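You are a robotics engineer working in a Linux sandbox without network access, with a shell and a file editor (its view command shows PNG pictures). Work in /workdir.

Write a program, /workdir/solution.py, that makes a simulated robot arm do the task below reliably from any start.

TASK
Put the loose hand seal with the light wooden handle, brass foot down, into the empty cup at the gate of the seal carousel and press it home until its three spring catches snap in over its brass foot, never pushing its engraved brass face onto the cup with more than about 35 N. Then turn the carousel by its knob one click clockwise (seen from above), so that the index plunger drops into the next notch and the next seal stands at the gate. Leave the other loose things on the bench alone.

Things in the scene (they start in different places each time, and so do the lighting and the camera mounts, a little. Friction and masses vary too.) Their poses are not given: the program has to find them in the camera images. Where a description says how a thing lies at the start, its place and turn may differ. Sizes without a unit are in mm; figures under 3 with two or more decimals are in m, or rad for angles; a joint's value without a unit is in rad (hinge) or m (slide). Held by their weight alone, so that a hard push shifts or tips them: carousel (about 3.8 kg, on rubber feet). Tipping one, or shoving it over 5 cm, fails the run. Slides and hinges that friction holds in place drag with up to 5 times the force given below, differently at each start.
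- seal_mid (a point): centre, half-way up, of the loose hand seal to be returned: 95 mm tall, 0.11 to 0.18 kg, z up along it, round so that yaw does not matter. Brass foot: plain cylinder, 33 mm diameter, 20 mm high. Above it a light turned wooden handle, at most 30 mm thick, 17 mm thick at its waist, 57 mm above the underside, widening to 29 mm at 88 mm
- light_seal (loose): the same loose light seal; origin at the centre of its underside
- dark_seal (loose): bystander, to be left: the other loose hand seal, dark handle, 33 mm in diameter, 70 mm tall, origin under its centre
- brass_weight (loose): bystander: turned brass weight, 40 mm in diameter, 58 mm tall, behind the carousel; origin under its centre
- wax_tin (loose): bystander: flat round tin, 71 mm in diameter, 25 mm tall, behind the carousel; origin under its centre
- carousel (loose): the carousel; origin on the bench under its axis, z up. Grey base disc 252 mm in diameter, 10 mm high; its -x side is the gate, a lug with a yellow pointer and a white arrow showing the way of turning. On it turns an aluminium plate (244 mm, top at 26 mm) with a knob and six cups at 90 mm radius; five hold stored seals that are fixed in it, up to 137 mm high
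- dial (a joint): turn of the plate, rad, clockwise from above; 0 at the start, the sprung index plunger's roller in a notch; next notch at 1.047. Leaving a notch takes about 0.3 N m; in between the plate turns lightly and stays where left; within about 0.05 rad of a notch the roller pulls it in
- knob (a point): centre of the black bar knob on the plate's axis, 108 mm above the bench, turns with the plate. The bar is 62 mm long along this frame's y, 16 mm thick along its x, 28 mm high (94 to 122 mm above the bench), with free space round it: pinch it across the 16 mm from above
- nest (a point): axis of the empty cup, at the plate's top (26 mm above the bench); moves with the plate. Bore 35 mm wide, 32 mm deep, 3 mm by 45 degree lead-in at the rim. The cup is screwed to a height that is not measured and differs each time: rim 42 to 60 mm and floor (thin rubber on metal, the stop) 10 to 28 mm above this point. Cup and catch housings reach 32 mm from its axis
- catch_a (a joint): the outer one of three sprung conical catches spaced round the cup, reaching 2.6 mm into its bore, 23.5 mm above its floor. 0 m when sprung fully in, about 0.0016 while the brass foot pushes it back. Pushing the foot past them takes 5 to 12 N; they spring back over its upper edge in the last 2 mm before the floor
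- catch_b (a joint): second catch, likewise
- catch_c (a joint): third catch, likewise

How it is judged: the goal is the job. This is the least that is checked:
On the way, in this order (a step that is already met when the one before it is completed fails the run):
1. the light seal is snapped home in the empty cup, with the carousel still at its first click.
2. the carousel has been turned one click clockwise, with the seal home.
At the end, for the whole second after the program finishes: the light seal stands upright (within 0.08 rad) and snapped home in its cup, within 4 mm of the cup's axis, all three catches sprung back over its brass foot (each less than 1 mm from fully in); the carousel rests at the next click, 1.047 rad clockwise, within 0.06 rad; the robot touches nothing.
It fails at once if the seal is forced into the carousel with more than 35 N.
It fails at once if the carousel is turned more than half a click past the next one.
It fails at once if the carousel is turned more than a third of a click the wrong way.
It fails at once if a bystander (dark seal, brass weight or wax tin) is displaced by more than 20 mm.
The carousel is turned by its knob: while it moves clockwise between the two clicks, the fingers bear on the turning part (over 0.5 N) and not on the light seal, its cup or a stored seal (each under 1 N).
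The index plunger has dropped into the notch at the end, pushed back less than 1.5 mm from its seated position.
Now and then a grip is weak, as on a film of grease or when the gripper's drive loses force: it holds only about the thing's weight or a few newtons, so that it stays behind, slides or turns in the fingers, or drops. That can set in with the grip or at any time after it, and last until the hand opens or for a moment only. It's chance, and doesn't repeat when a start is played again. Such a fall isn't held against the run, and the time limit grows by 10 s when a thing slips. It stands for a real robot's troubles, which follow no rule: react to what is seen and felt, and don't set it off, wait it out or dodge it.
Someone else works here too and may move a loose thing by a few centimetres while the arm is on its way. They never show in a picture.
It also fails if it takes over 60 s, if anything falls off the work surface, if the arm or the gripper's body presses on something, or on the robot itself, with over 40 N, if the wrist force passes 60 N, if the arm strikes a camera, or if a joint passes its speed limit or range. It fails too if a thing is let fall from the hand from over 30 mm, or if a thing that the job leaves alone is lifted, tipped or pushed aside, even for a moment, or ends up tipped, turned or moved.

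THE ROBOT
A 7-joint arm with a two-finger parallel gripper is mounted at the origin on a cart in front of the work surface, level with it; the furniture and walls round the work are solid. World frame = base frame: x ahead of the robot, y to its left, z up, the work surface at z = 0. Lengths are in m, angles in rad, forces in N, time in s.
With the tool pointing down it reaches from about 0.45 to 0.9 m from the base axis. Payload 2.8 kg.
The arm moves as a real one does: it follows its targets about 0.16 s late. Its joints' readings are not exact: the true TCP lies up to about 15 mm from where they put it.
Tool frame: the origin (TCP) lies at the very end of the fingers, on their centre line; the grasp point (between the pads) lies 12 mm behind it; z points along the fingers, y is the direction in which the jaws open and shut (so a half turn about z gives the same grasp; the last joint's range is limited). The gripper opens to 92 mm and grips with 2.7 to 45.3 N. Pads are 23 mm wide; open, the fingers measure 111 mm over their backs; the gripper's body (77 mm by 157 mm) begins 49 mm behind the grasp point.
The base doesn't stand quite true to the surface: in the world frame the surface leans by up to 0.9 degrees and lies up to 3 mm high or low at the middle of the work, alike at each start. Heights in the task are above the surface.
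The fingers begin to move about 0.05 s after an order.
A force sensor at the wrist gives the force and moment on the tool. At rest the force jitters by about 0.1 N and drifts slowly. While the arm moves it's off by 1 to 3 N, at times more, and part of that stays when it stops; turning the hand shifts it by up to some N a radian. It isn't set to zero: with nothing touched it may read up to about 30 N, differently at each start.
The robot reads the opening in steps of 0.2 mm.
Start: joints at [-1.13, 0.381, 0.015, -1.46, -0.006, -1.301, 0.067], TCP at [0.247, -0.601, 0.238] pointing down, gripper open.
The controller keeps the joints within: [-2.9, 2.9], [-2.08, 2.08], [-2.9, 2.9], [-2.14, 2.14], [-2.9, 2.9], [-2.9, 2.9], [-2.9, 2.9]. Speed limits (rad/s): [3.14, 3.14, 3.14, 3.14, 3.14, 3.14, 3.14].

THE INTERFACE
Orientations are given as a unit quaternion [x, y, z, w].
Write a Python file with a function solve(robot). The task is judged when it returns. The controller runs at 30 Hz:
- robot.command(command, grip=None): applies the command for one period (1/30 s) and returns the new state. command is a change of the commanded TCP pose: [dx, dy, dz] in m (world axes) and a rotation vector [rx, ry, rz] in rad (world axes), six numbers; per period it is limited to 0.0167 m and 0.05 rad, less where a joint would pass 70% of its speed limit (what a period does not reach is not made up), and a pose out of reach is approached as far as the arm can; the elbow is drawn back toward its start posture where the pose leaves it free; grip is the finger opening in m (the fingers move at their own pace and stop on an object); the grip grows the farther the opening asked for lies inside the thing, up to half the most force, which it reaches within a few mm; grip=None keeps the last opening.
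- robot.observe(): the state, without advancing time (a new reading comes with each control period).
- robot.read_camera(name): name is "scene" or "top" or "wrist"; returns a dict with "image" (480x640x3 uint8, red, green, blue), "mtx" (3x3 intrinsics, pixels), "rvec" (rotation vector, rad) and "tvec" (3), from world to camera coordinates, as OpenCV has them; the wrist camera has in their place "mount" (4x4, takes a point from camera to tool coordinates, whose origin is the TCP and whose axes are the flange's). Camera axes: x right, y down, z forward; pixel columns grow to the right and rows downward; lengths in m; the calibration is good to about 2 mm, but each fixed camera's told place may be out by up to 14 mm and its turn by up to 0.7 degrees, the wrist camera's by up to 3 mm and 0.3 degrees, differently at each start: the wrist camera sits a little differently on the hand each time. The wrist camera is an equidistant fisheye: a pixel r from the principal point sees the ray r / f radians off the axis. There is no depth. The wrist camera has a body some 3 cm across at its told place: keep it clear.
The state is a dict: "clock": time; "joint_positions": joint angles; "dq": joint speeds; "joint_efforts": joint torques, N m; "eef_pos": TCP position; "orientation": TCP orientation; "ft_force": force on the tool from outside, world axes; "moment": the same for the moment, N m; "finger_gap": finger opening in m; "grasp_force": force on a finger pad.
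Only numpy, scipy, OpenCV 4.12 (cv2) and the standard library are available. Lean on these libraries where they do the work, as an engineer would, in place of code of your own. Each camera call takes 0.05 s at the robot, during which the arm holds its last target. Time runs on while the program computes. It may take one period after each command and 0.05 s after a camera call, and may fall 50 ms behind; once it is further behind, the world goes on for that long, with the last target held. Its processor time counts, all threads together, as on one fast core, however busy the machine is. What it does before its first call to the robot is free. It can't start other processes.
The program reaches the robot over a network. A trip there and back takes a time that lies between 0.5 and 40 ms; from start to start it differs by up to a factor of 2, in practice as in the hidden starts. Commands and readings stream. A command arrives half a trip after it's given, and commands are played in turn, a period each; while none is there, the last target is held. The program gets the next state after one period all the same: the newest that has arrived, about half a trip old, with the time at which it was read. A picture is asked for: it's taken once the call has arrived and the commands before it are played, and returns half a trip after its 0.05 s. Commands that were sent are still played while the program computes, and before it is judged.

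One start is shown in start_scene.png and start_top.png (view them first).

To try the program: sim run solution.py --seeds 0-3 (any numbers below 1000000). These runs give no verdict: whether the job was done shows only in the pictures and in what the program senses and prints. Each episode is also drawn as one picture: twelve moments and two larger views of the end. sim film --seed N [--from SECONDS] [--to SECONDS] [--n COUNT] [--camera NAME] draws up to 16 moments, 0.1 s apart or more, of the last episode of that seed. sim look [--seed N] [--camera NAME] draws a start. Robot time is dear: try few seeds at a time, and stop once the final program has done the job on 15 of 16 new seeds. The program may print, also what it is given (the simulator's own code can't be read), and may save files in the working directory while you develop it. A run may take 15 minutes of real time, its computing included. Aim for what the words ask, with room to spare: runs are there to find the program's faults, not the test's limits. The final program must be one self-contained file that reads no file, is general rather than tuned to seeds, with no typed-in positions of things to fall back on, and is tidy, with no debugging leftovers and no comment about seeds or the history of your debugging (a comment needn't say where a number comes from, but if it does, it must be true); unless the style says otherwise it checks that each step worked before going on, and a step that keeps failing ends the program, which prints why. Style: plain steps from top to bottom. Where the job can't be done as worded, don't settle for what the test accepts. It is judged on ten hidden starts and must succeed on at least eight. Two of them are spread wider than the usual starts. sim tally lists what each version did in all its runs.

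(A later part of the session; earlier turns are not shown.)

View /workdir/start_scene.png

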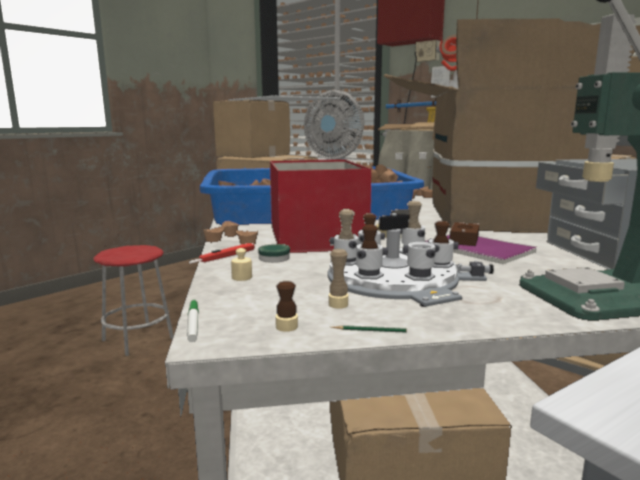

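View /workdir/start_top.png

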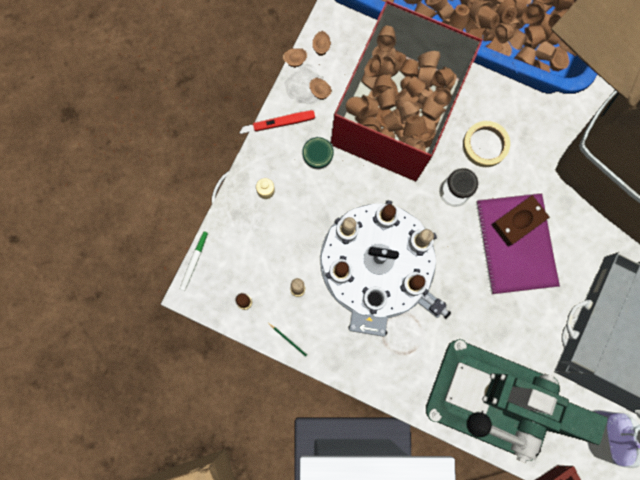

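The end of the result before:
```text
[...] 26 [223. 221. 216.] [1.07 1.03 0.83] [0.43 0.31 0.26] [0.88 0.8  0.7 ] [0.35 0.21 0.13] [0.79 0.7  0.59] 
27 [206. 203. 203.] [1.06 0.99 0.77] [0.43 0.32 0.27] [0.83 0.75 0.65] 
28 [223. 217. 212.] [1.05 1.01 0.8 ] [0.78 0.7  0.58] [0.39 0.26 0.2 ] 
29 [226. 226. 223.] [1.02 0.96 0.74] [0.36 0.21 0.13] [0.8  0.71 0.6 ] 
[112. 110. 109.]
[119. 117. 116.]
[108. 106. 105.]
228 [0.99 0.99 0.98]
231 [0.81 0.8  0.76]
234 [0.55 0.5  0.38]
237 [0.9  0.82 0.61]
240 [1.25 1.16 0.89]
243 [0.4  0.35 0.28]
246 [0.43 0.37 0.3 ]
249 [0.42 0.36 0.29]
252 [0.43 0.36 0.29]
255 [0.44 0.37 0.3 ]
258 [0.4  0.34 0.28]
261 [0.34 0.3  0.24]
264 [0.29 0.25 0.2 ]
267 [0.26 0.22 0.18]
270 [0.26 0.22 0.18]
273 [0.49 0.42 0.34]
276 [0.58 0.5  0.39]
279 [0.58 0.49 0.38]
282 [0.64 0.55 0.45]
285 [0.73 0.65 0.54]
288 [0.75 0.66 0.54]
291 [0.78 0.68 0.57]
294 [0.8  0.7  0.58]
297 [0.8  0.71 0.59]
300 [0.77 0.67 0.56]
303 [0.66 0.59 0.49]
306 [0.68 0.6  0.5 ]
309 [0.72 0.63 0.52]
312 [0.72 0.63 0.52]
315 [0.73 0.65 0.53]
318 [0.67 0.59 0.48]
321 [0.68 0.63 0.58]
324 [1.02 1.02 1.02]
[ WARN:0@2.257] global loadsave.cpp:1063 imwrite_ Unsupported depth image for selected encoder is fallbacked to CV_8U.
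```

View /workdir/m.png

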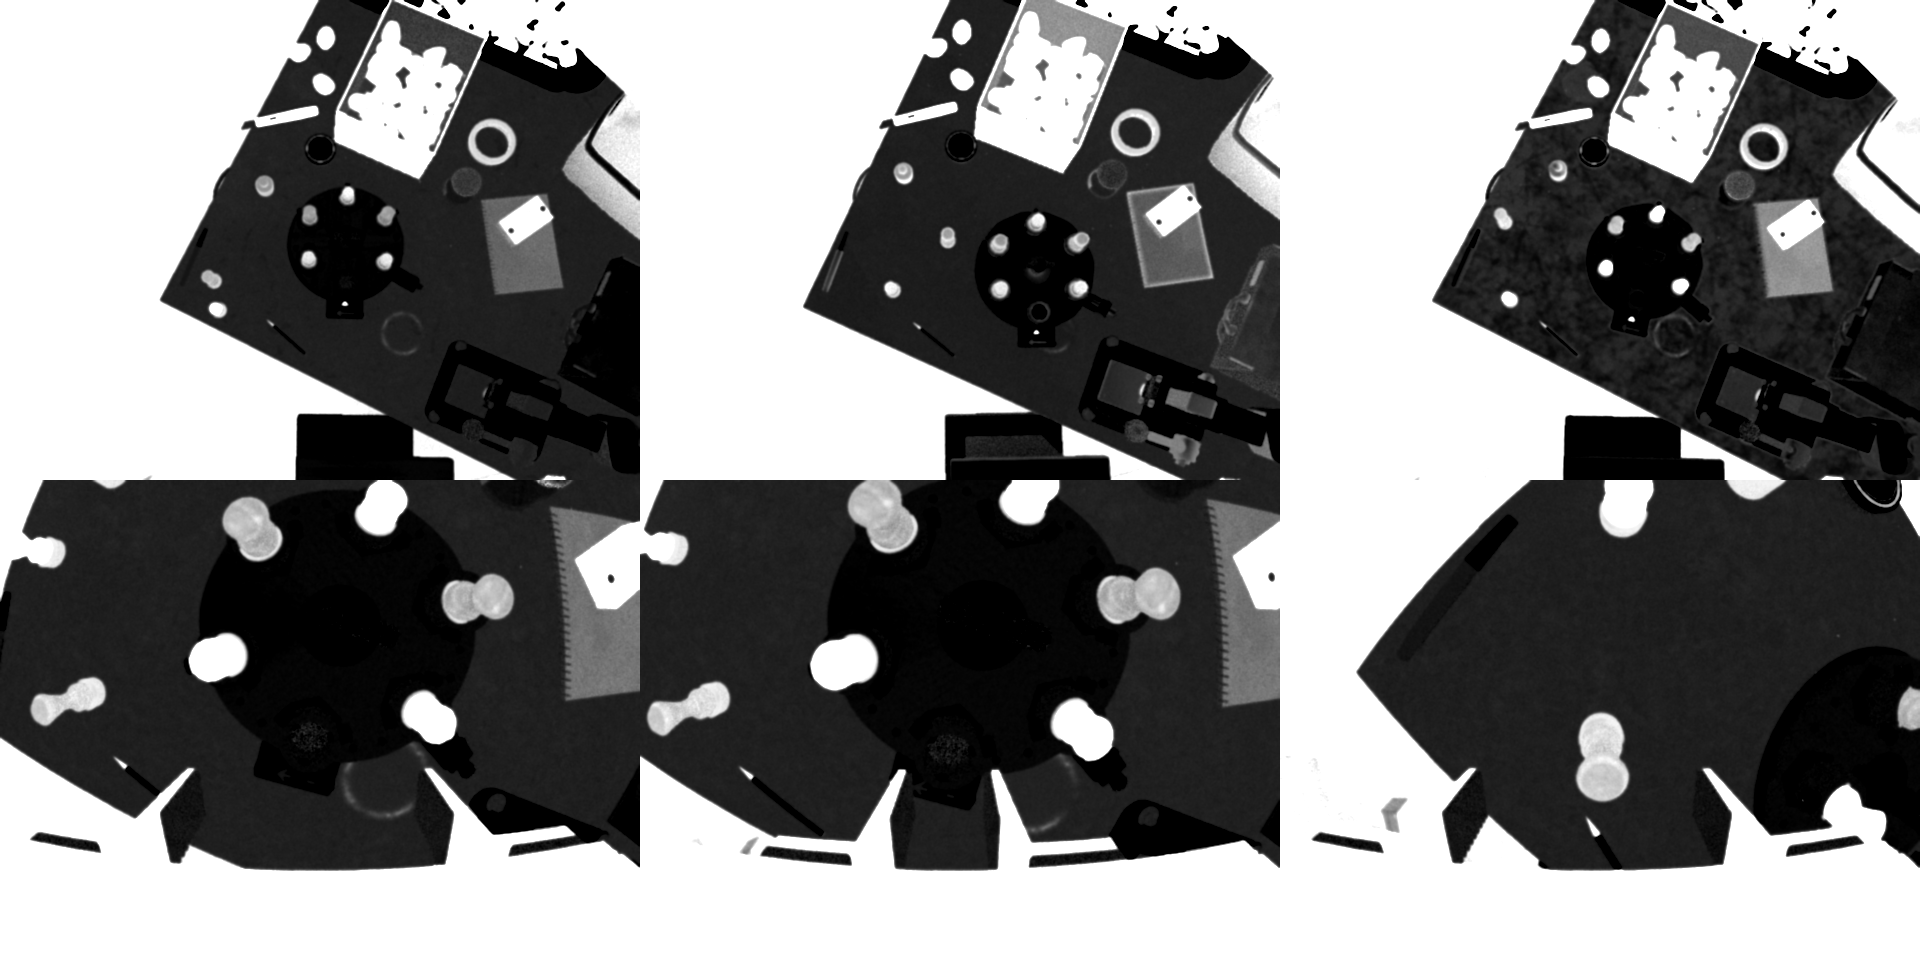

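```bash
cd /workdir; cat > part1.py <<'E'
"""Return the light hand seal to the carousel's empty cup, then index the carousel one click."""
from collections import namedtuple

import cv2
import numpy as np
from scipy.interpolate import CubicSpline
from scipy.optimize import least_squares
from scipy.spatial.transform import Rotation as Rot

cv2.setNumThreads(1)

Z = np.array([0.0, 0.0, 1.0])
CLICK = np.pi / 3

# Carousel, in its own frame: origin on the bench under the axis, the empty cup on -x.
PLATE_TOP, BASE_RADIUS = 0.026, 0.126
CUP_CIRCLE, BORE_RADIUS, BORE_DEPTH, LEAD_IN = 0.090, 0.0175, 0.032, 0.003
KNOB_TOP, KNOB_WIDTH = 0.122, 0.016
STORED_TOP = 0.137
HOLE_CIRCLE, HOLE_SPLIT = 0.107, 0.1234      # a pair of holes lies between each two cups
HOLE_ANGLES = ((np.arange(6) + 0.5)[:, None] * CLICK + [-HOLE_SPLIT, HOLE_SPLIT]).ravel()
HOLES = np.c_[HOLE_CIRCLE * np.cos(HOLE_ANGLES), HOLE_CIRCLE * np.sin(HOLE_ANGLES), np.full(12, PLATE_TOP)]

# Seal: (height above its underside, radius).
SEAL_TOP, FOOT_RADIUS = 0.095, 0.0165
RING = (0.020, 0.0155)                       # the bright upper edge of the brass foot
HEAD = (0.088, 0.0145)
WAIST = (0.057, 0.0085)
DARK_TOP = 0.070

Seal = namedtuple("Seal", "base axis")


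class Failure(Exception):
    """A step could not be done."""


def unit(v):
    return v / (np.linalg.norm(v, axis=-1, keepdims=True) + 1e-12)


def wrap(angle, period=2 * np.pi):
    return (angle + period / 2) % period - period / 2


def heading(angle):
    return np.stack([np.cos(angle), np.sin(angle), np.zeros_like(angle)], -1)


def turn_between(a, b):
    """The smallest rotation that takes direction a to direction b."""
    return Rot.align_vectors([b], [a])[0]


def grid(centre, reach, step):
    """Points on a level square round centre."""
    t = np.arange(-reach, reach + step / 2, step)
    x, y = np.meshgrid(t, t)
    return centre + np.c_[x.ravel(), y.ravel(), np.zeros(x.size)]


def ramp(x, low, high):
    return np.clip((x - low) / (high - low), 0, 1)


# ---------------------------------------------------------------- pictures

class View:
    """A picture, its camera's pose in the world, and maps of the seals' colours."""

    def __init__(self, shot, rot, pos, fisheye):
        self.mtx, self.rot, self.pos, self.fisheye = np.asarray(shot["mtx"], float), rot, pos, fisheye
        image = shot["image"].astype(np.float32)
        pixels = image[::8, ::8].reshape(-1, 3)
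        level = pixels.mean(1)
        bench = (np.ptp(pixels, axis=1) < 0.25 * level) & (level > np.percentile(level, 55))
        white = np.median(pixels[bench] if bench.sum() > 50 else pixels, axis=0)
        self.rgb = cv2.GaussianBlur(image / (white + 1), (0, 0), 0.7)
        self.grey = cv2.cvtColor(self.rgb, cv2.COLOR_RGB2GRAY)

    def project(self, points):
        q = (points - self.pos) @ self.rot
        r = np.hypot(q[..., :1], q[..., 1:2]) + 1e-12
        scale = np.arctan2(r, q[..., 2:]) / r if self.fisheye else 1 / q[..., 2:]
        return self.mtx[:2, 2] + self.mtx[0, 0] * scale * q[..., :2]

    def on_level(self, pixels, height):
        """Where the fisheye's rays through pixels meet a level plane."""
        flat = cv2.fisheye.undistortPoints(pixels[None], self.mtx, np.zeros(4))[0]
        rays = np.c_[flat, np.ones(len(flat))] @ self.rot.T
        return self.pos + rays * (height - self.pos[2]) / rays[:, 2:]

    @staticmethod
    def sample(image, pixels):
        """Image values at an (n, m, 2) array of pixel positions."""
        pixels = pixels.astype(np.float32)
        return np.concatenate([cv2.remap(image, pixels[i:i + 30000], None, cv2.INTER_LINEAR)
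                               for i in range(0, len(pixels), 30000)])

    def colours(self, points):
        """How much each of (n, m, 3) points looks like light wood, brass and dark wood."""
        r, g, b = np.moveaxis(self.sample(self.rgb, self.project(points)), -1, 0)
        warmth = (r - b) / ((r + g + b) / 3 + 0.05)
        yellow = (g - b) / (np.abs(r - b) + 1e-3)
        tan = ramp(warmth, 0.09, 0.16) * ramp(warmth, 0.52, 0.42) * ramp(yellow, 0.3, 0.4)
        brass = tan * ramp(yellow, 0.63, 0.71)
        dark = ramp(warmth, 0.15, 0.25) * ramp(yellow, 0.47, 0.39) * ramp(g, 0.5, 0.4)
        return tan - brass, brass, dark


class Carousel(namedtuple("Carousel", "origin rot")):
    """Pose of the carousel's plate."""

    def point(self, local):
        return self.origin + self.rot.apply(local)

    def cup(self, height, index=0):
        return self.point(-CUP_CIRCLE * heading(index * CLICK) + height * Z)

    def bench(self, points):
        """The points moved straight up or down onto the bench."""
        return points - ((points - self.origin) @ self.up / self.up[2])[..., None] * Z

    def turned(self, angle):
        return Carousel(self.origin, self.rot * Rot.from_rotvec(angle * Z))

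    @property
    def up(self):
        return self.rot.apply(Z)

    @property
    def yaw(self):
        x = self.rot.apply([1.0, 0, 0])
        return np.arctan2(x[1], x[0])


def find_knob(view):
    """Rough place of the carousel: the black bar with a bright screw, seen from the top camera."""
    step, half = 0.002, 22
    points = grid(np.array([0.6, 0.0, KNOB_TOP]), 0.4, step)
    side = int(round(np.sqrt(len(points))))
    plan = view.sample(view.rgb.max(2), view.project(points).reshape(side, side, 2))
    y, x = np.mgrid[-half:half + 1, -half:half + 1] * step
    best = np.zeros((side - 2 * half,) * 2, np.float32)
    for angle in np.arange(0, np.pi, np.pi / 18):
        along, across = x * np.cos(angle) + y * np.sin(angle), y * np.cos(angle) - x * np.sin(angle)
        bar = (abs(along) < 0.031) & (abs(across) < KNOB_WIDTH / 2) & (np.hypot(x, y) > 0.004)
        template = cv2.GaussianBlur(1 - bar.astype(np.float32), (0, 0), 1)
        best = np.maximum(best, cv2.matchTemplate(plan, template, cv2.TM_CCOEFF_NORMED))
    _, score, _, (col, row) = cv2.minMaxLoc(best)
    return points.reshape(side, side, 3)[row + half, col + half] * [1, 1, 0] if score > 0.5 else None


def find_holes(view):
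    """Centres of the small round dark spots on bright ground."""
    ground = cv2.morphologyEx(view.grey, cv2.MORPH_CLOSE, np.ones((13, 13), np.uint8))
    depth = 1 - view.grey / (ground + 1e-3)
    _, labels, stats, _ = cv2.connectedComponentsWithStats(((depth > 0.28) & (ground > 0.8)).astype(np.uint8))
    spots = []
    for i, (x, y, w, h, area) in enumerate(stats):
        if 6 <= area <= 130 and abs(w - h) <= 0.35 * max(w, h) and area > 0.6 * w * h:
            m = cv2.moments((depth[y:y + h, x:x + w] - 0.28) * (labels[y:y + h, x:x + w] == i))
            spots.append([x + m["m10"] / m["m00"], y + m["m01"] / m["m00"]])
    return np.array(spots).reshape(-1, 2)


def match_holes(view, level):
    """Match the spots to the plate's holes. Gives a rough pose, the holes' numbers and their pixels."""
    pixels = find_holes(view)
    if len(pixels) < 6:
        return None
    seen = view.on_level(pixels, level + PLATE_TOP)[:, :2] @ [1, 1j]
    model = HOLES[:, :2] @ [1, 1j]
    best = None
    spin = (seen[None] - seen[:, None]) / (model[1] - model[0])
    for i, j in np.argwhere(abs(abs(spin) - 1) < 0.15):
        turn, centre = spin[i, j], seen[i] - spin[i, j] * model[0]
        for tolerance in (0.010, 0.004, 0.003):
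            distance = abs((centre + turn * model)[:, None] - seen)
            holes = np.flatnonzero(distance.min(1) < tolerance)
            spots = distance.argmin(1)[holes]
            if len(holes) < 3:
                break
            turn, centre = np.polyfit(model[holes], seen[spots], 1)
        if len(holes) >= 6 and (best is None or len(holes) > len(best[1])):
            origin = np.array([centre.real, centre.imag, level])
            best = Carousel(origin, Rot.from_rotvec(np.angle(turn) * Z)), holes, pixels[spots]
    return best


def moved(carousel, x):
    return Carousel(carousel.origin + x[:3], Rot.from_rotvec(x[3:6]) * carousel.rot)


def fit_carousel(view, last=None):
    """Pose of the plate from a wrist picture, or None. The last pose tells the knob's two ends apart."""
    match = match_holes(view, last.origin[2] if last else 0.0)
    if match is None:
        return None
    rough, holes, pixels = match

    def misfit(x):
        plate = moved(rough, x)
        lean = (plate.up - last.up) / 0.01 if last else (plate.up - Z) / 0.2
        return np.r_[(view.project(plate.point(HOLES[holes])) - pixels).ravel(), lean]

    fit = least_squares(misfit, np.zeros(6), loss="soft_l1", f_scale=0.4, x_scale=0.001, max_nfev=15)
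    if np.median(abs(fit.fun)) > 0.5:
        return None
    # The holes repeat with each click: the knob and the empty cup tell which click this is.
    choices = [moved(rough, fit.x).turned(k * CLICK) for k in range(6)]
    bar = np.array([[0, y, KNOB_TOP] for y in (-0.026, -0.02, -0.014, 0.014, 0.02, 0.026)])
    k = view.sample(view.grey, view.project(np.array([c.point(bar) for c in choices[:3]]))).mean(1).argmin()
    ends = choices[k::3]
    if last:
        return min(ends, key=lambda c: abs(wrap(c.yaw - last.yaw)))
    return min(ends, key=lambda c: np.sum(view.colours(grid(c.cup(0.085), 0.008, 0.002)[None])))


def circle(centre, axis, radius, angles, towards):
    """Points of a circle round axis; angle 0 faces the point towards."""
    side = unit(np.cross(axis, towards - centre))
    front = np.cross(side, axis)
    return centre + radius * (np.cos(angles)[:, None] * front + np.sin(angles)[:, None] * side)


def rim_height(views, carousel):
    """Height of the empty cup's rim, from the edge between its dark bore and bright lead-in."""
    heights = PLATE_TOP + np.arange(0.039, 0.063, 0.00025)
    angles = np.linspace(0, 2 * np.pi, 60, endpoint=False)
    contrast = 0
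    for view in views:
        inner, outer = (view.sample(view.grey, view.project(
            circle(carousel.cup(-LEAD_IN), carousel.up, radius, angles, view.pos)
            + heights[:, None, None] * carousel.up)) for radius in (BORE_RADIUS - 0.0007, BORE_RADIUS + 0.0007))
        contrast = contrast + np.sqrt(np.clip(outer - inner, 0, None)).mean(1)
    return heights[contrast.argmax()]


def best_seal(view, bases, axes, dark=False):
    """The pose among the candidates whose outline best fits a seal's colours, or None."""
    bases, axes = (a.reshape(-1, 3) for a in np.broadcast_arrays(bases, axes))
    axes = axes * (DARK_TOP / SEAL_TOP if dark else 1.0)
    keep = view.colours((bases + HEAD[0] * axes)[:, None])[2 if dark else 0][:, 0] > 0.4
    if not keep.any():
        return None
    bases, axes = bases[keep], axes[keep]
    sight = unit(bases + 0.05 * axes - view.pos)
    side = unit(np.cross(axes, sight))
    along = np.cross(sight, side)
    end_on = abs(np.sum(unit(axes) * sight, 1))[:, None]

    def spots(height, radius, margin, end):
        centre = bases + height * axes
        wide, long = (radius + margin) * side, end * (radius * end_on + margin) * along
        return np.stack([centre + wide, centre - wide, centre + long,
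                         centre + 0.7 * (long + wide), centre + 0.7 * (long - wide)], 1)

    def tan(points):
        wood, brass, dark_wood = view.colours(points)
        return np.minimum(wood + brass + dark * dark_wood, 1).mean(1)

    foot = spots(0, FOOT_RADIUS, -0.003, -1)
    head = view.colours(spots(*HEAD, -0.003, 1))[2 if dark else 0].mean(1)
    body = tan(np.concatenate([foot, spots(0.03, 0.014, -0.003, 0), spots(*WAIST, -0.003, 0)], 1))
    round_it = tan(np.concatenate([spots(0, FOOT_RADIUS, 0.003, -1), spots(*HEAD, 0.003, 1)], 1))
    score = head * body - 0.6 * round_it - 0.3 * view.colours(foot)[0].mean(1)
    i = score.argmax()
    best_seal.score = score[i]
    return Seal(bases[i], unit(axes[i])) if score[i] > 0.45 else None


def fit_seal(view, guess, lean=0.3, ring=True):
    """Refine a roughly upright seal's pose on its brass ring and the outline of its head, or None."""
    parts = [(HEAD, np.linspace(-np.pi, np.pi, 48, endpoint=False))]
    if ring:
        parts.append((RING, np.linspace(-1.5, 1.5, 36)))

    def pose(x):
        return Seal(guess.base + x[:3], unit(guess.axis + [x[3], x[4], 0]))

    def outline(x, grow=0.0):
        base, axis = pose(x)
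        return view.project(np.vstack([circle(base + h * axis, axis, r + grow, angles, view.pos)
                                       for (h, r), angles in parts]))

    x = np.zeros(5)
    for reach in (7, 4, 2.5):
        pixels = outline(x)
        normals = unit(outline(x, 0.001) - pixels)
        offsets = np.arange(-reach, reach + 0.1, 0.25)
        strips = view.sample(view.rgb, pixels[:, None] + offsets[:, None] * normals[:, None])
        strength = np.linalg.norm(np.gradient(np.log(strips + 0.6), axis=1), axis=2)
        strength[48:] = (strips[48:] @ [1, 1, -1.6]).clip(0)
        strength = cv2.GaussianBlur(strength, (5, 1), 1.2)
        edges = pixels + offsets[strength.argmax(1), None] * normals
        fit = least_squares(lambda p: np.r_[np.sum((outline(p) - edges) * normals, 1), p[3:] / lean, p[:3] / 0.02],
                            x, loss="cauchy", f_scale=reach / 6, x_scale=[1, 1, 1, 10, 10], max_nfev=8)
        x = fit.x
    fit_seal.dbg = (edges, outline(x), np.mean(abs(fit.fun[:-5]) < 1))
    return pose(x) if np.mean(abs(fit.fun[:-5]) < 1) > 0.55 else None
E
cat > t1.py <<'E'
import pickle,glob,time
from part1 import *
np.set_printoptions(precision=4,suppress=True)
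log,pics=pickle.load(open(sorted(glob.glob('data/e_*'))[-1],'rb'))
def wv(c,s):
    R=Rot.from_quat(s['orientation']).as_matrix(); return View(c,R@c['mount'][:3,:3],s['eef_pos']+R@c['mount'][:3,3],True)
def tv(c):
    R=cv2.Rodrigues(c['rvec'])[0]; return View(c,R.T,-R.T@c['tvec'],False)
top=pics[0][1]
for i in list(range(1,5))+list(range(6,30)):
    t=time.process_time()
    v=tv(dict(top,image=cv2.imread('pics/look_%d.png'%i)[...,::-1])); k=find_knob(v);t1=time.process_time()
    G=grid(np.array([.6,0,0]),.48,.003);G=G[np.linalg.norm(G-k,axis=1)>.135]
    s=best_seal(v,G,Z);print(i,k,v.project(k+.122*Z).round(),s and v.project(s.base+.09*Z).round(),best_seal.score,round(t1-t,3),round(time.process_time()-t1,3))
Vs=[wv(c,s) for n,c,s in pics if n=='wrist']
last=None
for v in Vs:
    t=time.process_time();c=fit_carousel(v,last);t=time.process_time()-t
    if c: print(c.origin,c.up,c.yaw,rim_height([v],c),t); last=c
    else: print(None)
for v in Vs:
    t=time.process_time();s=best_seal(v,last.bench(grid(np.array([.5,.25,0]),.08,.002)),last.up);t1=time.process_time()
    print(s,best_seal.score,t1-t)
    if s: f=fit_seal(v,s);print('   ',f,fit_seal.dbg[2],time.process_time()-t1)
    s=best_seal(v,last.bench(grid(np.array([.6,.25,0]),.15,.003)),last.up,True);print('   dark',s and s.base,best_seal.score)
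E
python3 t1.py
```

```text
1 [ 0.556 -0.006  0.   ] [396. 265.] [266. 294.] 0.8389788 0.597 0.486
2 [0.568 0.084 0.   ] [349. 259.] [255. 280.] 0.70384765 0.35 0.223
3 [0.564 0.016 0.   ] [384. 261.] [252. 213.] 0.80927527 0.336 0.224
4 [0.542 0.094 0.   ] [344. 272.] [220. 283.] 0.81582785 0.264 0.361
6 [0.524 0.04  0.   ] [372. 281.] [264. 267.] 0.91865104 0.261 0.356
7 [0.618 0.052 0.   ] [365. 234.] [221. 309.] 0.84995127 0.287 0.406
8 [0.614 0.086 0.   ] [348. 236.] [207. 276.] 0.9035437 0.348 0.347
9 [ 0.592 -0.026  0.   ] [405. 247.] [219. 277.] 0.8783662 0.39 0.269
10 [0.564 0.062 0.   ] [360. 261.] [226. 298.] 0.6903101 0.406 0.145
11 [0.624 0.    0.   ] [392. 231.] [272. 217.] 0.9036299 0.299 0.369
12 [0.62  0.044 0.   ] [369. 233.] [248. 267.] 0.80383617 0.315 0.271
13 [0.526 0.052 0.   ] [366. 280.] [248. 265.] 0.75689477 0.261 0.257
14 [0.568 0.04  0.   ] [372. 259.] [215. 263.] 0.96772844 0.266 0.375
15 [0.576 0.072 0.   ] [355. 255.] [239. 249.] 0.8661824 0.279 0.337
16 [0.608 0.018 0.   ] [383. 239.] [272. 285.] 0.73931694 0.302 0.192
17 [0.556 0.024 0.   ] [380. 265.] [239. 261.] 0.85217327 0.353 0.341
18 [0.572 0.062 0.   ] [360. 257.] [266. 268.] 0.8003925 0.315 0.358
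19 [ 0.558 -0.014  0.   ] [400. 264.] [306. 234.] 0.7518834 0.295 0.265
20 [0.57  0.058 0.   ] [362. 258.] [237. 230.] 0.9075627 0.303 0.259
21 [0.63  0.092 0.   ] [345. 228.] [275. 286.] 0.85060984 0.291 0.289
22 [0.586 0.07  0.   ] [356. 250.] [250. 301.] 0.73885983 0.26 0.368
23 [ 0.57 -0.01  0.  ] [397. 258.] [215. 306.] 0.7766225 0.303 0.331
24 [0.532 0.026 0.   ] [379. 277.] [288. 285.] 0.8266418 0.262 0.365
25 [0.578 0.044 0.   ] [370. 254.] [221. 214.] 0.7444496 0.248 0.335
26 [0.592 0.112 0.   ] [335. 247.] [247. 315.] 0.8329359 0.253 0.377
27 [0.6 0.  0. ] [392. 243.] [245. 268.] 0.7876791 0.325 0.333
28 [0.598 0.016 0.   ] [384. 244.] [256. 211.] 0.88249505 0.363 0.333
29 [0.576 0.048 0.   ] [368. 255.] [242. 279.] 0.8253792 0.389 0.235
[ 0.5453 -0.0131 -0.0004] [ 0.0064 -0.0144  0.9999] -0.2914221351540287 0.07875000000000001 0.032553676999999226
[ 0.5452 -0.0134 -0.0015] [ 0.0069 -0.0143  0.9999] -0.2907754949920271 0.07925000000000001 0.020525753000001146
[ 0.5452 -0.0133 -0.0023] [ 0.0074 -0.0149  0.9999] -0.29017185609028445 0.07925000000000001 0.017173766999999174
[ 0.5455 -0.0134 -0.0022] [ 0.0077 -0.0145  0.9999] -0.2900781799341589 0.07925000000000001 0.013936606999997991
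[ 0.5457 -0.0142 -0.001 ] [ 0.0089 -0.0146  0.9999] -0.2901528346504571 0.07975000000000002 0.015089233000001201
[ 0.5462 -0.0143 -0.0014] [ 0.0098 -0.0137  0.9999] -0.29037375174955304 0.08025000000000002 0.014910916000001606
[ 0.5473 -0.0141 -0.0001] [ 0.009  -0.0128  0.9999] -0.2915088163528899 0.08100000000000002 0.011094514999999916
[ 0.5488 -0.0139 -0.0006] [ 0.0073 -0.0111  0.9999] -0.28999549061426744 0.08875000000000002 0.011337144000002297
None
Seal(base=array([0.492 , 0.24  , 0.0026]), axis=array([ 0.0073, -0.0111,  0.9999])) 0.98484355 0.0059082100000011906
    Seal(base=array([ 0.4891,  0.2442, -0.0045]), axis=array([ 0.0064, -0.0193,  0.9998])) 0.9285714285714286 0.025574993999999407
   dark [0.645 0.289 0.002] 0.98881215
Seal(base=array([0.49  , 0.24  , 0.0026]), axis=array([ 0.0073, -0.0111,  0.9999])) 0.99311286 0.007691045999997925
    Seal(base=array([ 0.4891,  0.2429, -0.0026]), axis=array([ 0.0089, -0.0185,  0.9998])) 0.9285714285714286 0.032711263999999574
   dark [0.645 0.289 0.002] 0.8299569
Seal(base=array([0.49  , 0.238 , 0.0026]), axis=array([ 0.0073, -0.0111,  0.9999])) 0.99564356 0.0055179200000026185
    Seal(base=array([ 0.4898,  0.2424, -0.0022]), axis=array([ 0.0089, -0.0186,  0.9998])) 0.9047619047619048 0.0271857329999996
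   dark [0.645 0.286 0.002] 0.7536276
Seal(base=array([0.492 , 0.236 , 0.0025]), axis=array([ 0.0073, -0.0111,  0.9999])) 0.9986421 0.0075860390000030975
    Seal(base=array([ 0.4902,  0.2415, -0.0009]), axis=array([ 0.0076, -0.0213,  0.9997])) 0.8452380952380952 0.04141384699999762
   dark None 0.359551
None 0.0 0.0036752719999988415
   dark None 0.0
None 0.0 0.0026181710000017233
   dark None 0.0
Seal(base=array([0.494 , 0.238 , 0.0026]), axis=array([ 0.0073, -0.0111,  0.9999])) 0.96753496 0.004615217000001337
    Seal(base=array([ 0.491 ,  0.2401, -0.0048]), axis=array([ 0.0054, -0.0104,  0.9999])) 0.9880952380952381 0.022111777999999305
   dark [0.645 0.286 0.002] 0.97629964
Seal(base=array([0.496 , 0.24  , 0.0026]), axis=array([ 0.0073, -0.0111,  0.9999])) 0.9583211 0.0040428420000004905
    Seal(base=array([ 0.4928,  0.2382, -0.0039]), axis=array([ 0.004 , -0.0095,  0.9999])) 0.9761904761904762 0.027930722000000685
   dark [0.648 0.286 0.002] 0.9595071
Seal(base=array([0.496 , 0.24  , 0.0026]), axis=array([ 0.0073, -0.0111,  0.9999])) 0.98198545 0.004373851000000428
    Seal(base=array([ 0.4932,  0.2383, -0.0028]), axis=array([ 0.0047, -0.0088,  1.    ])) 0.9880952380952381 0.024985121000000277
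   dark [0.639 0.283 0.002] 0.5864715
```

```bash
cd /workdir; sed -i 's/HOLE_SPLIT = 0.107,/HOLE_SPLIT = 0.108,/' part1.py; python3 t1.py | sed -n '29,80p' | grep -v dark
cat > part2.py <<'E'


# ---------------------------------------------------------------- the arm

class Arm:
    """Smooth moves, pictures and force readings on top of the robot's interface."""

    def __init__(self, robot):
        self.robot = robot
        self.state = robot.observe()
        self.pos, self.rot = self.tcp, self.tool
        self.mount_fix = np.zeros(4)
        self.held_gap = None

    @property
    def tcp(self):
        return np.array(self.state["eef_pos"], float)

    @property
    def tool(self):
        return Rot.from_quat(self.state["orientation"])

    @property
    def gap(self):
        return self.state["finger_gap"]

    def step(self, pos, rot, grip=None):
        self.state = self.robot.command(np.r_[pos - self.pos, (rot * self.rot.inv()).as_rotvec()], grip)
        self.pos, self.rot = pos, rot
        if self.held_gap and self.gap < self.held_gap - 0.004:
            self.held_gap = None
            raise Failure("the seal slipped out of the fingers")

    def hold(self, periods, grip=None):
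        """Stand still; gives the mean force."""
        forces = []
        for _ in range(periods):
            self.step(self.pos, self.rot, grip)
            forces.append(self.state["ft_force"])
        return np.mean(forces, axis=0)

    def settle(self):
        """Wait for the arm to catch up, and count further moves from where it stands."""
        self.hold(6)
        for _ in range(15):
            pos, rot = self.tcp, self.tool
            self.hold(2)
            if np.linalg.norm(self.tcp - pos) < 0.00015 and (self.tool * rot.inv()).magnitude() < 0.001:
                break
        self.pos, self.rot = self.tcp, self.tool

    def move(self, *points, rot=None, speed=0.3, grip=None, guard=None):
        """Move smoothly through the points; with a guard, back off from a force above it."""
        start, first = self.pos, self.rot
        points = np.array([start, *points])
        lengths = np.r_[0, np.cumsum(np.linalg.norm(np.diff(points, axis=0), axis=1) + 1e-6)]
        path = PchipInterpolator(lengths / lengths[-1], points)
        turn = ((first if rot is None else rot) * first.inv()).as_rotvec()
        seconds = max(1.5 * lengths[-1] / speed, 1.5 * np.linalg.norm(turn) / 1.3, np.sqrt(6 * lengths[-1] / 1.2), 0.15)
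        rest = np.array(self.state["ft_force"])
        for u in np.linspace(0, 1, int(30 * seconds) + 2)[1:]:
            u = u * u * (3 - 2 * u)
            self.step(path(u), Rot.from_rotvec(u * turn) * first, grip)
            if guard and np.linalg.norm(self.state["ft_force"] - rest) > guard:
                self.back_off()
                raise Failure("the hand met something on its way")
        self.settle()

    def back_off(self):
        goal = self.tcp + 0.01 * Z
        while np.linalg.norm(goal - self.pos) > 1e-6:
            self.step(self.pos + np.clip(goal - self.pos, -0.008, 0.008), self.rot)
        self.settle()

    def fingers(self, opening):
        """Open or shut, and wait until the fingers have stopped."""
        self.held_gap = None
        self.hold(5, opening)
        for _ in range(20):
            gap = self.gap
            self.hold(3)
            if abs(self.gap - gap) < 0.0003:
                break

    def camera_pose(self, mount, tcp, tool, fix):
        rot = tool * Rot.from_rotvec([fix[2], fix[3], 0]) * Rot.from_matrix(mount[:3, :3])
        return rot.as_matrix(), tcp + tool.apply(mount[:3, 3] + [fix[0], fix[1], 0])

    def look(self):
        shot = self.robot.read_camera("wrist")
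        self.state = self.robot.observe()
        taken_at = np.asarray(shot["mount"], float), self.tcp, self.tool
        view = View(shot, *self.camera_pose(*taken_at, self.mount_fix), fisheye=True)
        view.taken_at = taken_at
        return view

    def look_from_top(self):
        shot = self.robot.read_camera("top")
        rot = cv2.Rodrigues(np.asarray(shot["rvec"], float))[0].T
        return View(shot, rot, -rot @ np.ravel(shot["tvec"]), fisheye=False)


def pointing_down(yaw, up=Z):
    """Tool orientation with the camera towards yaw and the jaws across it."""
    return turn_between(Z, up) * Rot.from_rotvec(yaw * Z) * Rot.from_rotvec([np.pi, 0, 0])


def bearing(point):
    return np.arctan2(point[1], point[0])


def easy_yaw(yaw, point):
    """Of the two yaws that give the same grasp, the one that suits the last joint."""
    return bearing(point) + wrap(yaw - bearing(point), np.pi)


def give_way(force, up):
    """The step that eases a sideways force."""
    sideways = force - (force @ up) * up
    return unit(sideways) * np.clip(np.linalg.norm(sideways) - 2.0, 0, 10) * 0.0003 / 30


def press_down(arm, up, travel):
    """Feed down along up until the pressing force is reached. False if the travel is used up first."""
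    rest, start, firm = arm.hold(5), arm.tcp, 0
    for _ in range(330):
        force = arm.state["ft_force"] - rest
        push = force @ up
        firm = firm + 1 if push > PRESS_FORCE - 3 else 0
        if firm >= 5:
            return True
        if (start - arm.tcp) @ up > travel:
            break
        speed = np.clip(0.0003 * (PRESS_FORCE - push), -0.02, 0.007)
        arm.step(arm.pos - up * speed / 30 + give_way(force, up), arm.rot)
    return False


# ---------------------------------------------------------------- the steps

def find_things(arm):
    """Rough places of the carousel and the light seal."""
    for _ in range(3):
        view = arm.look_from_top()
        centre = find_knob(view)
        if centre is not None:
            places = grid(np.array([0.6, 0.0, 0.0]), 0.45, 0.003)
            seal = best_seal(view, places[np.linalg.norm(places - centre, axis=1) > BASE_RADIUS], Z)
            if seal:
                return centre, seal.base
    raise Failure("the top camera does not show both the carousel and the light seal")


def swing_to(arm, goal):
    """Rise, and swing round the base above the clutter to goal."""
    start = arm.pos
    radius = np.hypot(*start[:2]) - 0.03
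    arc = [radius * heading(a) + SWING_HEIGHT * Z for a in np.linspace(bearing(start), bearing(goal), 6)[:-1]]
    arm.move(*arc, goal, rot=pointing_down(bearing(goal) - 1.0), speed=0.45)


def survey(arm):
    """Measure the carousel, its rim height and the wrist camera's true seat, from two turns of the hand."""
    views = [arm.look()]
    for turn in (1.5, -1.5, 1.5):
        arm.move(arm.pos, rot=Rot.from_rotvec(turn * Z) * arm.rot)
        views = [views[-1], arm.look()]
        carousel, matches = fit_carousel(views[1]), [match_holes(view, 0.0) for view in views]
        if carousel is None or None in matches:
            continue
        holes = [HOLES[(numbers + 2 * round((rough.yaw - carousel.yaw) / CLICK)) % 12] for rough, numbers, _ in matches]

        def misfit(x):
            errors = []
            for view, points, match in zip(views, holes, matches):
                view.rot, view.pos = arm.camera_pose(*view.taken_at, x[6:])
                errors.append((view.project(moved(carousel, x).point(points)) - match[2]).ravel())
            return np.concatenate(errors + [x[6:] / 0.02])

        fit = least_squares(misfit, np.zeros(10), loss="soft_l1", f_scale=0.4, x_scale=0.001, max_nfev=15)
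        if np.median(abs(misfit(fit.x))) < 0.4 and np.linalg.norm(fit.x[6:8]) < 0.007:
            arm.mount_fix, carousel = fit.x[6:], moved(carousel, fit.x)
            print('DBG survey', arm.state['clock'], fit.x[6:].round(4), np.median(abs(fit.fun)), carousel.origin.round(4), carousel.up.round(4), carousel.yaw, [rim_height([v], carousel) for v in views])
            return carousel, rim_height(views, carousel), views[1]
    raise Failure("the wrist camera could not measure the carousel")


def clearance(yaw, place, posts, half_x, half_y):
    """Least distance from the posts to a rectangle centred on place and turned to yaw."""
    local = Rot.from_rotvec(-yaw * Z).apply(np.array(posts) - place)[:, :2]
    return np.linalg.norm(np.clip(abs(local) - [half_x, half_y], 0, None), axis=1).min() - HEAD[1]


def grasp_yaw(view, carousel, place):
    """The yaw nearest the easiest one that keeps the hand off the stored seals and the dark seal."""
    stored = [carousel.cup(0, i) for i in range(1, 6)]
    dark = best_seal(view, carousel.bench(grid(place, 0.09, 0.003)), carousel.up, dark=True)

    def merit(yaw):
        room = min(clearance(yaw, place, stored, 0.039, 0.079),
                   clearance(yaw, place - 0.06 * heading(yaw), stored, 0.03, 0.02),
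                   clearance(yaw, place, [dark.base], 0.012, OPEN_GAP / 2 + 0.01) if dark else 1.0)
        return min(room, 0.02) - 0.002 * abs(yaw - bearing(place))

    return max(bearing(place) + np.linspace(-1.6, 1.6, 17), key=merit)


def standing_seal(view, carousel, near, reach):
    """The light seal, if it stands on the bench within reach of near."""
    places = carousel.bench(grid(near, reach, 0.002))
    places = places[np.linalg.norm(places - carousel.origin, axis=1) > BASE_RADIUS]
    rough = best_seal(view, places, carousel.up) if len(places) else None
    return rough and fit_seal(view, rough, lean=0.02)


def held_seal(arm, view):
    """The seal's pose in the fingers, however it has slid or swung there."""
    slide, shift, swing = (a.reshape(-1, 1) for a in np.meshgrid(
        np.arange(-0.044, 0.003, 0.003), np.arange(-0.009, 0.01, 0.003), np.arange(-0.4, 0.41, 0.04)))
    x, _, z = arm.tool.as_matrix().T
    axes = np.sin(swing) * x - np.cos(swing) * z
    rough = best_seal(view, arm.tcp + shift * x + slide * z - HEAD[0] * axes, axes)
    seal = rough and fit_seal(view, rough)
    print('DBG held', arm.state['clock'], best_seal.score, fit_seal.dbg[2], seal and (arm.tool.inv().apply([seal.base-arm.tcp, seal.axis]).round(4).tolist()), arm.gap, arm.state['grasp_force'])
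    if not seal:
        raise Failure("the seal is not seen upright in the fingers")
    return seal


def pick_up(arm, carousel, seal, view):
    """Take the standing seal by the head of its handle."""
    up = carousel.up
    for _ in range(4):
        rot = pointing_down(grasp_yaw(view, carousel, seal.base), up)
        goal = seal.base + (SEAL_TOP + 0.035) * up
        far = np.linalg.norm((goal - arm.pos)[:2]) > 0.06
        arm.move(*([goal + 0.05 * up] if far else []), goal, rot=rot, speed=0.4, grip=OPEN_GAP)
        view, aimed = arm.look(), seal
        seal = fit_seal(view, aimed, lean=0.05) or standing_seal(view, carousel, aimed.base, 0.07)
        print('DBG hover', arm.state['clock'], seal, aimed.base)
        if not seal:
            raise Failure("the seal is not where it was seen")
        if np.linalg.norm((seal.base - aimed.base)[:2]) < 0.008:
            break
    else:
        raise Failure("the seal keeps moving")
    grasp = seal.base + HEAD[0] * seal.axis - HEAD_DEPTH * up
    arm.move(grasp + 0.04 * up, grasp, rot=rot, speed=0.1, guard=10)
    seal = fit_seal(arm.look(), seal, lean=0.05)
    if not seal:
        raise Failure("the seal is not between the fingers")
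    miss = seal.base + HEAD[0] * seal.axis - HEAD_DEPTH * up - arm.tcp
    print('DBG at grasp', miss.round(4), seal)
    if np.linalg.norm(miss[:2]) > 0.0008:
        arm.move(arm.pos + miss, guard=10)
    arm.fingers(0.015)
    print('DBG grip', arm.state['clock'], arm.gap, arm.state['grasp_force'])
    if abs(arm.gap - 2 * HEAD[1]) > 0.004 or arm.state["grasp_force"] < 8:
        raise Failure("the fingers have no firm hold of the seal")
    arm.held_gap = arm.gap


def way_round(carousel, start, goal):
    """Waypoints from start to goal that pass the stored seals and the knob at a safe distance."""
    posts = np.array([carousel.cup(0, i) for i in range(1, 6)] + [carousel.origin])
    vias = np.vstack([(start + goal) / 2, grid(carousel.origin * [1, 1, 0] + goal[2] * Z, 0.24, 0.01)])
    u = np.linspace(0, 1, 15)[:, None, None]
    paths = np.concatenate([start + u * (vias - start), vias + u * (goal - vias)])[..., :2]
    room = np.linalg.norm(paths[:, :, None] - posts[:, :2], axis=-1).min((0, 2))
    length = np.linalg.norm(vias - start, axis=1) + np.linalg.norm(goal - vias, axis=1)
    fine = (room > 0.055) & (np.linalg.norm(paths, axis=-1).min(0) > min(0.42, np.hypot(*goal[:2]) - 0.005))
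    if fine.any():
        return [vias[np.where(fine, length, np.inf).argmin()], goal]
    lift = (STORED_TOP + HEAD[0] - HEAD_DEPTH + 0.02 - goal[2]) * Z
    return [start + lift, goal + lift, goal]


def carry_to_cup(arm, carousel, rim):
    """Lift the seal and bring its foot over the empty cup's axis. Gives the carousel's pose as seen there."""
    up, grip_height = carousel.up, HEAD[0] - HEAD_DEPTH
    arm.move(carousel.bench(arm.pos) + (max(rim, DARK_TOP) + 0.018 + grip_height) * up, speed=0.2)
    view = arm.look()
    seal = held_seal(arm, view)
    seen = fit_carousel(view, carousel)
    if seen and np.linalg.norm((seen.origin - carousel.origin)[:2]) > 0.01:
        carousel = seen
    sag = max(0.0, (arm.tcp - seal.base) @ up - grip_height)
    if sag > 0.004:
        arm.move(arm.pos + sag * up)
    goal = carousel.cup(rim + 0.014 + grip_height + sag)
    arm.move(*way_round(carousel, arm.pos, goal), rot=pointing_down(easy_yaw(carousel.yaw, goal), up), speed=0.25)
    for _ in range(6):
        view = arm.look()
        seal, seen = held_seal(arm, view), fit_carousel(view, carousel)
        if not seen:
            continue
        carousel = seen
        straighten = turn_between(seal.axis, carousel.up)
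        miss = carousel.cup(rim + 0.006) - seal.base
        print('DBG align', miss.round(4), straighten.magnitude(), carousel.origin.round(4))
        if np.linalg.norm(np.cross(miss, up)) < 0.0008 and abs(miss @ up) < 0.003 and straighten.magnitude() < 0.04:
            return carousel, (seal.base - carousel.cup(rim)) @ up
        if straighten.magnitude() < 0.025:
            straighten = Rot.identity()
        arm.move(seal.base + miss + straighten.apply(arm.tcp - seal.base), rot=straighten * arm.rot, speed=0.08)
    raise Failure("the seal could not be lined up with the cup")


def insert(arm, carousel, above_rim):
    """Press the held seal into the cup and let go. True if it felt the floor at the right depth."""
    up, start = carousel.up, arm.tcp
    firm = press_down(arm, up, above_rim + BORE_DEPTH + 0.005)
    depth = (start - arm.tcp) @ up - above_rim
    print('DBG press', arm.state['clock'], firm, depth)
    arm.move(arm.tcp + 0.0005 * up) if False else None
    arm.fingers(OPEN_GAP)
    return firm and abs(depth - BORE_DEPTH) < 0.003


def seal_in_cup(view, carousel, rim):
    """How far the seal stands above its home, or None if it is not upright in the cup."""
    heights = np.arange(-0.006, 0.036, 0.001) + rim - BORE_DEPTH
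    rough = best_seal(view, carousel.cup(0) + heights[:, None] * carousel.up, carousel.up)
    seal = rough and fit_seal(view, rough, lean=0.01, ring=False)
    print('DBG incup', best_seal.score, rough and (rough.base - carousel.cup(rim - BORE_DEPTH)).round(4), seal and (seal.base - carousel.cup(rim - BORE_DEPTH)).round(4))
    return seal and (seal.base - carousel.cup(rim - BORE_DEPTH)) @ carousel.up


def turn_knob(arm, carousel, target_yaw):
    """Pinch the knob and turn it to target_yaw. Gives the carousel as seen afterwards."""
    def above_knob(carousel):
        yaw = easy_yaw(carousel.yaw + np.pi / 2 - CLICK / 2, carousel.origin) + CLICK / 2
        return carousel.point((STORED_TOP + 0.03) * Z), pointing_down(yaw, carousel.up)

    pos, rot = above_knob(carousel)
    arm.move(pos, rot=rot, grip=0.04)
    carousel = fit_carousel(arm.look(), carousel)
    pos, rot = above_knob(carousel)
    up = carousel.up
    arm.move(carousel.point((KNOB_TOP + 0.012) * Z), carousel.point((KNOB_TOP - 0.018) * Z), rot=rot, speed=0.1, guard=10)
    rest = arm.hold(4)
    arm.fingers(0.004)
    print('DBG knob', arm.state['clock'], arm.gap, arm.state['grasp_force'], arm.state['ft_force'] - rest)
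    angle, first = wrap(target_yaw - carousel.yaw), arm.rot
    for u in np.r_[np.linspace(0, 1, 15 + int(50 * abs(angle))), np.ones(10)]:
        rot = Rot.from_rotvec(u * u * (3 - 2 * u) * angle * up) * first
        arm.step(arm.pos + give_way(arm.state["ft_force"] - rest, up), rot)
    arm.fingers(0.04)
    arm.move(pos, speed=0.15)
    view = arm.look()
    return fit_carousel(view, carousel.turned(angle)), view


def solve(robot):
    arm = Arm(robot)
    centre, place = find_things(arm)
    swing_to(arm, centre + 0.24 * Z)
    carousel, rim, view = survey(arm)
    place = place + (carousel.origin - centre)
    seal = standing_seal(view, carousel, place, 0.06) or Seal(carousel.bench(place), carousel.up)
    pick_up(arm, carousel, seal, view)
    carousel, above = carry_to_cup(arm, carousel, rim)
    print(insert(arm, carousel, above))
    arm.move(carousel.cup(rim - BORE_DEPTH + SEAL_TOP + 0.03), speed=0.15)
    view = arm.look()
    carousel = fit_carousel(view, carousel)
    print(seal_in_cup(view, carousel, rim))
    target = carousel.yaw - CLICK
    carousel, view = turn_knob(arm, carousel, target)
    print('err', carousel.yaw - target, carousel.origin, seal_in_cup(view, carousel, rim))
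E
sed -i 's/import CubicSpline/import PchipInterpolator/; s/^Seal = namedtuple/PRESS_FORCE = 22.0\nOPEN_GAP = 0.046                             # the fingers round the handle\nHEAD_DEPTH = 0.024                           # the head of the handle lies this far behind the fingertips\nSWING_HEIGHT = 0.36\n\n&/' part1.py
cat > tail.py <<'E'


_solve = solve
def solve(robot):
    import pickle, time, traceback
    class Rec:
        log=[]; pics=[]
        def observe(s): return robot.observe()
        def command(s,c,g=None):
            st=robot.command(c,g); s.log.append((np.array(c),g,st)); return st
        def read_camera(s,n):
            c=robot.read_camera(n); s.pics.append((n,c,robot.observe())); return c
    r=Rec(); r.log=[]; r.pics=[]
    try: _solve(r)
    except Exception: print(traceback.format_exc())
    name="data/r_%.3f.pkl"%r.pics[0][1]['tvec'][1]+"_%d"%(time.time()%100000); print(name)
    pickle.dump((r.log,r.pics),open(name,"wb"))
E
cat part1.py part2.py tail.py > dev.py; sim run dev.py --seeds 0-1
```

```text
[ 0.545  -0.0132 -0.0048] [ 0.0064 -0.0144  0.9999] -0.2914221351594593 0.08250000000000002 0.02636456300000134
[ 0.5448 -0.0134 -0.005 ] [ 0.0069 -0.0143  0.9999] -0.2907754950397111 0.08175000000000002 0.022185401000001548
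[ 0.5452 -0.0135 -0.0052] [ 0.0074 -0.0149  0.9999] -0.2901718561001543 0.08225000000000002 0.023643047999996725
[ 0.5455 -0.0135 -0.0048] [ 0.0077 -0.0145  0.9999] -0.2900781799307534 0.08200000000000002 0.022426973000001738
[ 0.5454 -0.0149 -0.004 ] [ 0.0089 -0.0146  0.9999] -0.29015283465366926 0.08150000000000002 0.023049274999998204
[ 0.5459 -0.015  -0.004 ] [ 0.0098 -0.0137  0.9999] -0.29037375175713215 0.08200000000000002 0.025162890000000715
[ 0.5469 -0.0157 -0.0036] [ 0.009  -0.0128  0.9999] -0.29150881654480776 0.08125000000000002 0.020316266000001804
[ 0.5487 -0.0166 -0.0034] [ 0.0073 -0.0111  0.9999] -0.28999549046465517 0.08875000000000002 0.01813033899999894
None
Seal(base=array([ 0.49  ,  0.242 , -0.0001]), axis=array([ 0.0073, -0.0111,  0.9999])) 0.98474854 0.0070315620000016565
    Seal(base=array([ 0.4889,  0.2447, -0.0055]), axis=array([ 0.007 , -0.0181,  0.9998])) 0.9285714285714286 0.04666848200000118
Seal(base=array([ 0.49  ,  0.242 , -0.0001]), axis=array([ 0.0073, -0.0111,  0.9999])) 0.99707747 0.00883132199999892
    Seal(base=array([ 0.4891,  0.243 , -0.0028]), axis=array([ 0.0087, -0.017 ,  0.9998])) 0.9285714285714286 0.03928807699999837
Seal(base=array([ 0.49  ,  0.24  , -0.0002]), axis=array([ 0.0073, -0.0111,  0.9999])) 0.9967818 0.008191154999998673
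    Seal(base=array([ 0.4898,  0.2423, -0.002 ]), axis=array([ 0.0088, -0.0202,  0.9998])) 0.9166666666666666 0.0513352850000004
Seal(base=array([ 0.49  ,  0.242 , -0.0001]), axis=array([ 0.0073, -0.0111,  0.9999])) 0.99023163 0.009450285999999863
    Seal(base=array([ 0.4901,  0.2419, -0.0016]), axis=array([ 0.0074, -0.0185,  0.9998])) 0.8214285714285714 0.09323186700000008
None 0.0 0.004628358000001498
None 0.0 0.003987979999998004
Seal(base=array([ 0.494 ,  0.238 , -0.0002]), axis=array([ 0.0073, -0.0111,  0.9999])) 0.9710484 0.010212282999997768
    Seal(base=array([ 0.491 ,  0.24  , -0.0048]), axis=array([ 0.0053, -0.0103,  0.9999])) 0.9880952380952381 0.05278299200000092
Seal(base=array([ 0.496 ,  0.24  , -0.0002]), axis=array([ 0.0073, -0.0111,  0.9999])) 0.93427813 0.005863473000001562
    Seal(base=array([ 0.4928,  0.2382, -0.0037]), axis=array([ 0.0037, -0.0094,  0.9999])) 0.9761904761904762 0.0419909909999987
Seal(base=array([ 0.496 ,  0.24  , -0.0002]), axis=array([ 0.0073, -0.0111,  0.9999])) 0.9941104 0.0068444469999988655
    Seal(base=array([ 0.4932,  0.2383, -0.003 ]), axis=array([ 0.0039, -0.0093,  0.9999])) 0.9880952380952381 0.042284328000000926
seed 0: ran (36.49 s, 0.23 s of it while the program computed)
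  peaks (forces smoothed over 0.04 s; joint_speed as a share of its limit): {'wrist_N': 18.34, 'joint_speed': 0.42}
  printed:
    DBG survey 6.7333 [ 0.001  -0.     -0.0015 -0.0001] 0.0326318283475473 [ 0.5462 -0.0143 -0.0043] [ 0.0077 -0.0146  0.9999] -0.29058987935118374 [np.float64(0.08225000000000002), np.float64(0.08200000000000002)]
    DBG hover 8.7833 Seal(base=array([ 0.49456786,  0.23883187, -0.00290907]), axis=array([ 0.00402901, -0.00756166,  0.99996329])) [ 0.49023461  0.24196358 -0.00268956]
    DBG at grasp [-0.0007 -0.0005  0.0004] Seal(base=array([ 0.49454082,  0.23883573, -0.00175564]), axis=array([ 0.00707502, -0.00687313,  0.99995135]))
    DBG grip 11.9667 0.026376 22.362091020913795
    DBG held 13.25 0.98273176 0.6904761904761905 [[0.0008, 0.0013, 0.0696], [-0.1062, -0.0388, -0.9936]] 0.026376 22.446137564547826
    DBG held 15.875 0.9926963 0.8571428571428571 [[-0.0005, 0.0005, 0.0639], [0.0064, 0.0018, -1.0]] 0.026376 22.44601931073703
    DBG align [ 0.0007  0.0003 -0.0141] 0.006890198302546034 [ 0.5465 -0.0142 -0.0048]
    DBG held 16.5917 1.0 0.9047619047619048 [[-0.0005, 0.0006, 0.064], [0.0061, -0.0013, -1.0]] 0.026376 22.44630845147185
    DBG align [ 0.0002  0.0008 -0.0001] 0.006036281846289275 [ 0.5466 -0.014  -0.0047]
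    DBG held 17.075 0.999562 0.8571428571428571 [[-0.0004, 0.0005, 0.0638], [0.006, 0.0021, -1.0]] 0.026376 22.445771636848804
    DBG align [0.0001 0.     0.0001] 0.008385760549344588 [ 0.5467 -0.0139 -0.0046]
    DBG press 25.275 True 0.03229894336399941
    True
    DBG incup 0.8055437 [ 0.     -0.0001  0.005 ] [-0.0009 -0.     -0.0017]
    -0.0016808394496016493
    DBG knob 31.075 0.01596 22.65015810728073 [-0.3591451   0.08968769  0.3185178 ]
    DBG incup 0.7510557 [ 0.    -0.     0.003] [-0.0008  0.0006 -0.0011]
    err -0.0007954919173962516 [ 0.5465348  -0.01429856 -0.00381488] -0.001116029064086692
    data/r_0.630.pkl_17195
seed 1: ran (34.03 s, 0.32 s of it while the program computed)
  peaks (forces smoothed over 0.04 s; joint_speed as a share of its limit): {'wrist_N': 5.91, 'joint_speed': 0.56}
  printed:
    DBG survey 6.5667 [ 0.0007  0.0025 -0.001   0.0001] 0.03317848053751158 [ 0.5327  0.0528 -0.004 ] [ 0.0083 -0.0104  0.9999] 0.45521045995430454 [np.float64(0.07300000000000001), np.float64(0.07300000000000001)]
    DBG hover 9.075 Seal(base=array([ 0.49839931,  0.23879294, -0.00320659]), axis=array([-9.79301567e-05, -2.87438789e-03,  9.99995864e-01])) [ 0.49586297  0.23969928 -0.00221015]
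    DBG at grasp [-0.0002 -0.0004  0.0008] Seal(base=array([ 0.49829547,  0.23900832, -0.00174601]), axis=array([ 0.00579703, -0.00543064,  0.99996845]))
    DBG grip 10.7583 0.026376 22.297147437930107
    DBG held 12.1083 0.71551955 0.7976190476190477 [[0.0005, 0.0006, 0.063], [-0.0036, -0.0033, -1.0]] 0.026376 22.396624399116263
    DBG held 15.0833 0.7554989 0.7619047619047619 [[-0.0008, 0.0005, 0.0688], [-0.0185, -0.0068, -0.9998]] 0.026376 22.39669504982885
    DBG align [-0.0001  0.0021 -0.0041] 0.01935332205242487 [ 0.5324  0.0543 -0.0044]
    DBG held 15.7667 0.72964627 0.6785714285714286 [[-0.0009, 0.0005, 0.0694], [-0.0208, -0.0078, -0.9998]] 0.026376 22.396580436907243
    DBG align [0.0003 0.0003 0.0009] 0.019996748029869144 [ 0.5324  0.0544 -0.0043]
    DBG press 22.9667 False 0.03710532329012145
    False
    DBG incup 0.7127545 [ 0.    -0.     0.004] [ 0.      0.     -0.0005]
    -0.0005087509425096377
    DBG knob 28.6 0.01596 22.648399472236633 [-0.00394915 -0.11652281  1.23950989]
    DBG incup 0.6614969 [-0.  0.  0.] [-0.0038  0.0001 -0.0023]
    err 0.0012808707423918042 [ 0.53284406  0.05332634 -0.00352926] -0.0023313421271622084
    data/r_0.584.pkl_17192
seed 0 drawn, picture: /workdir/pics/film_5_0.png
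seed 1 drawn, picture: /workdir/pics/film_5_1.png
2 run
```

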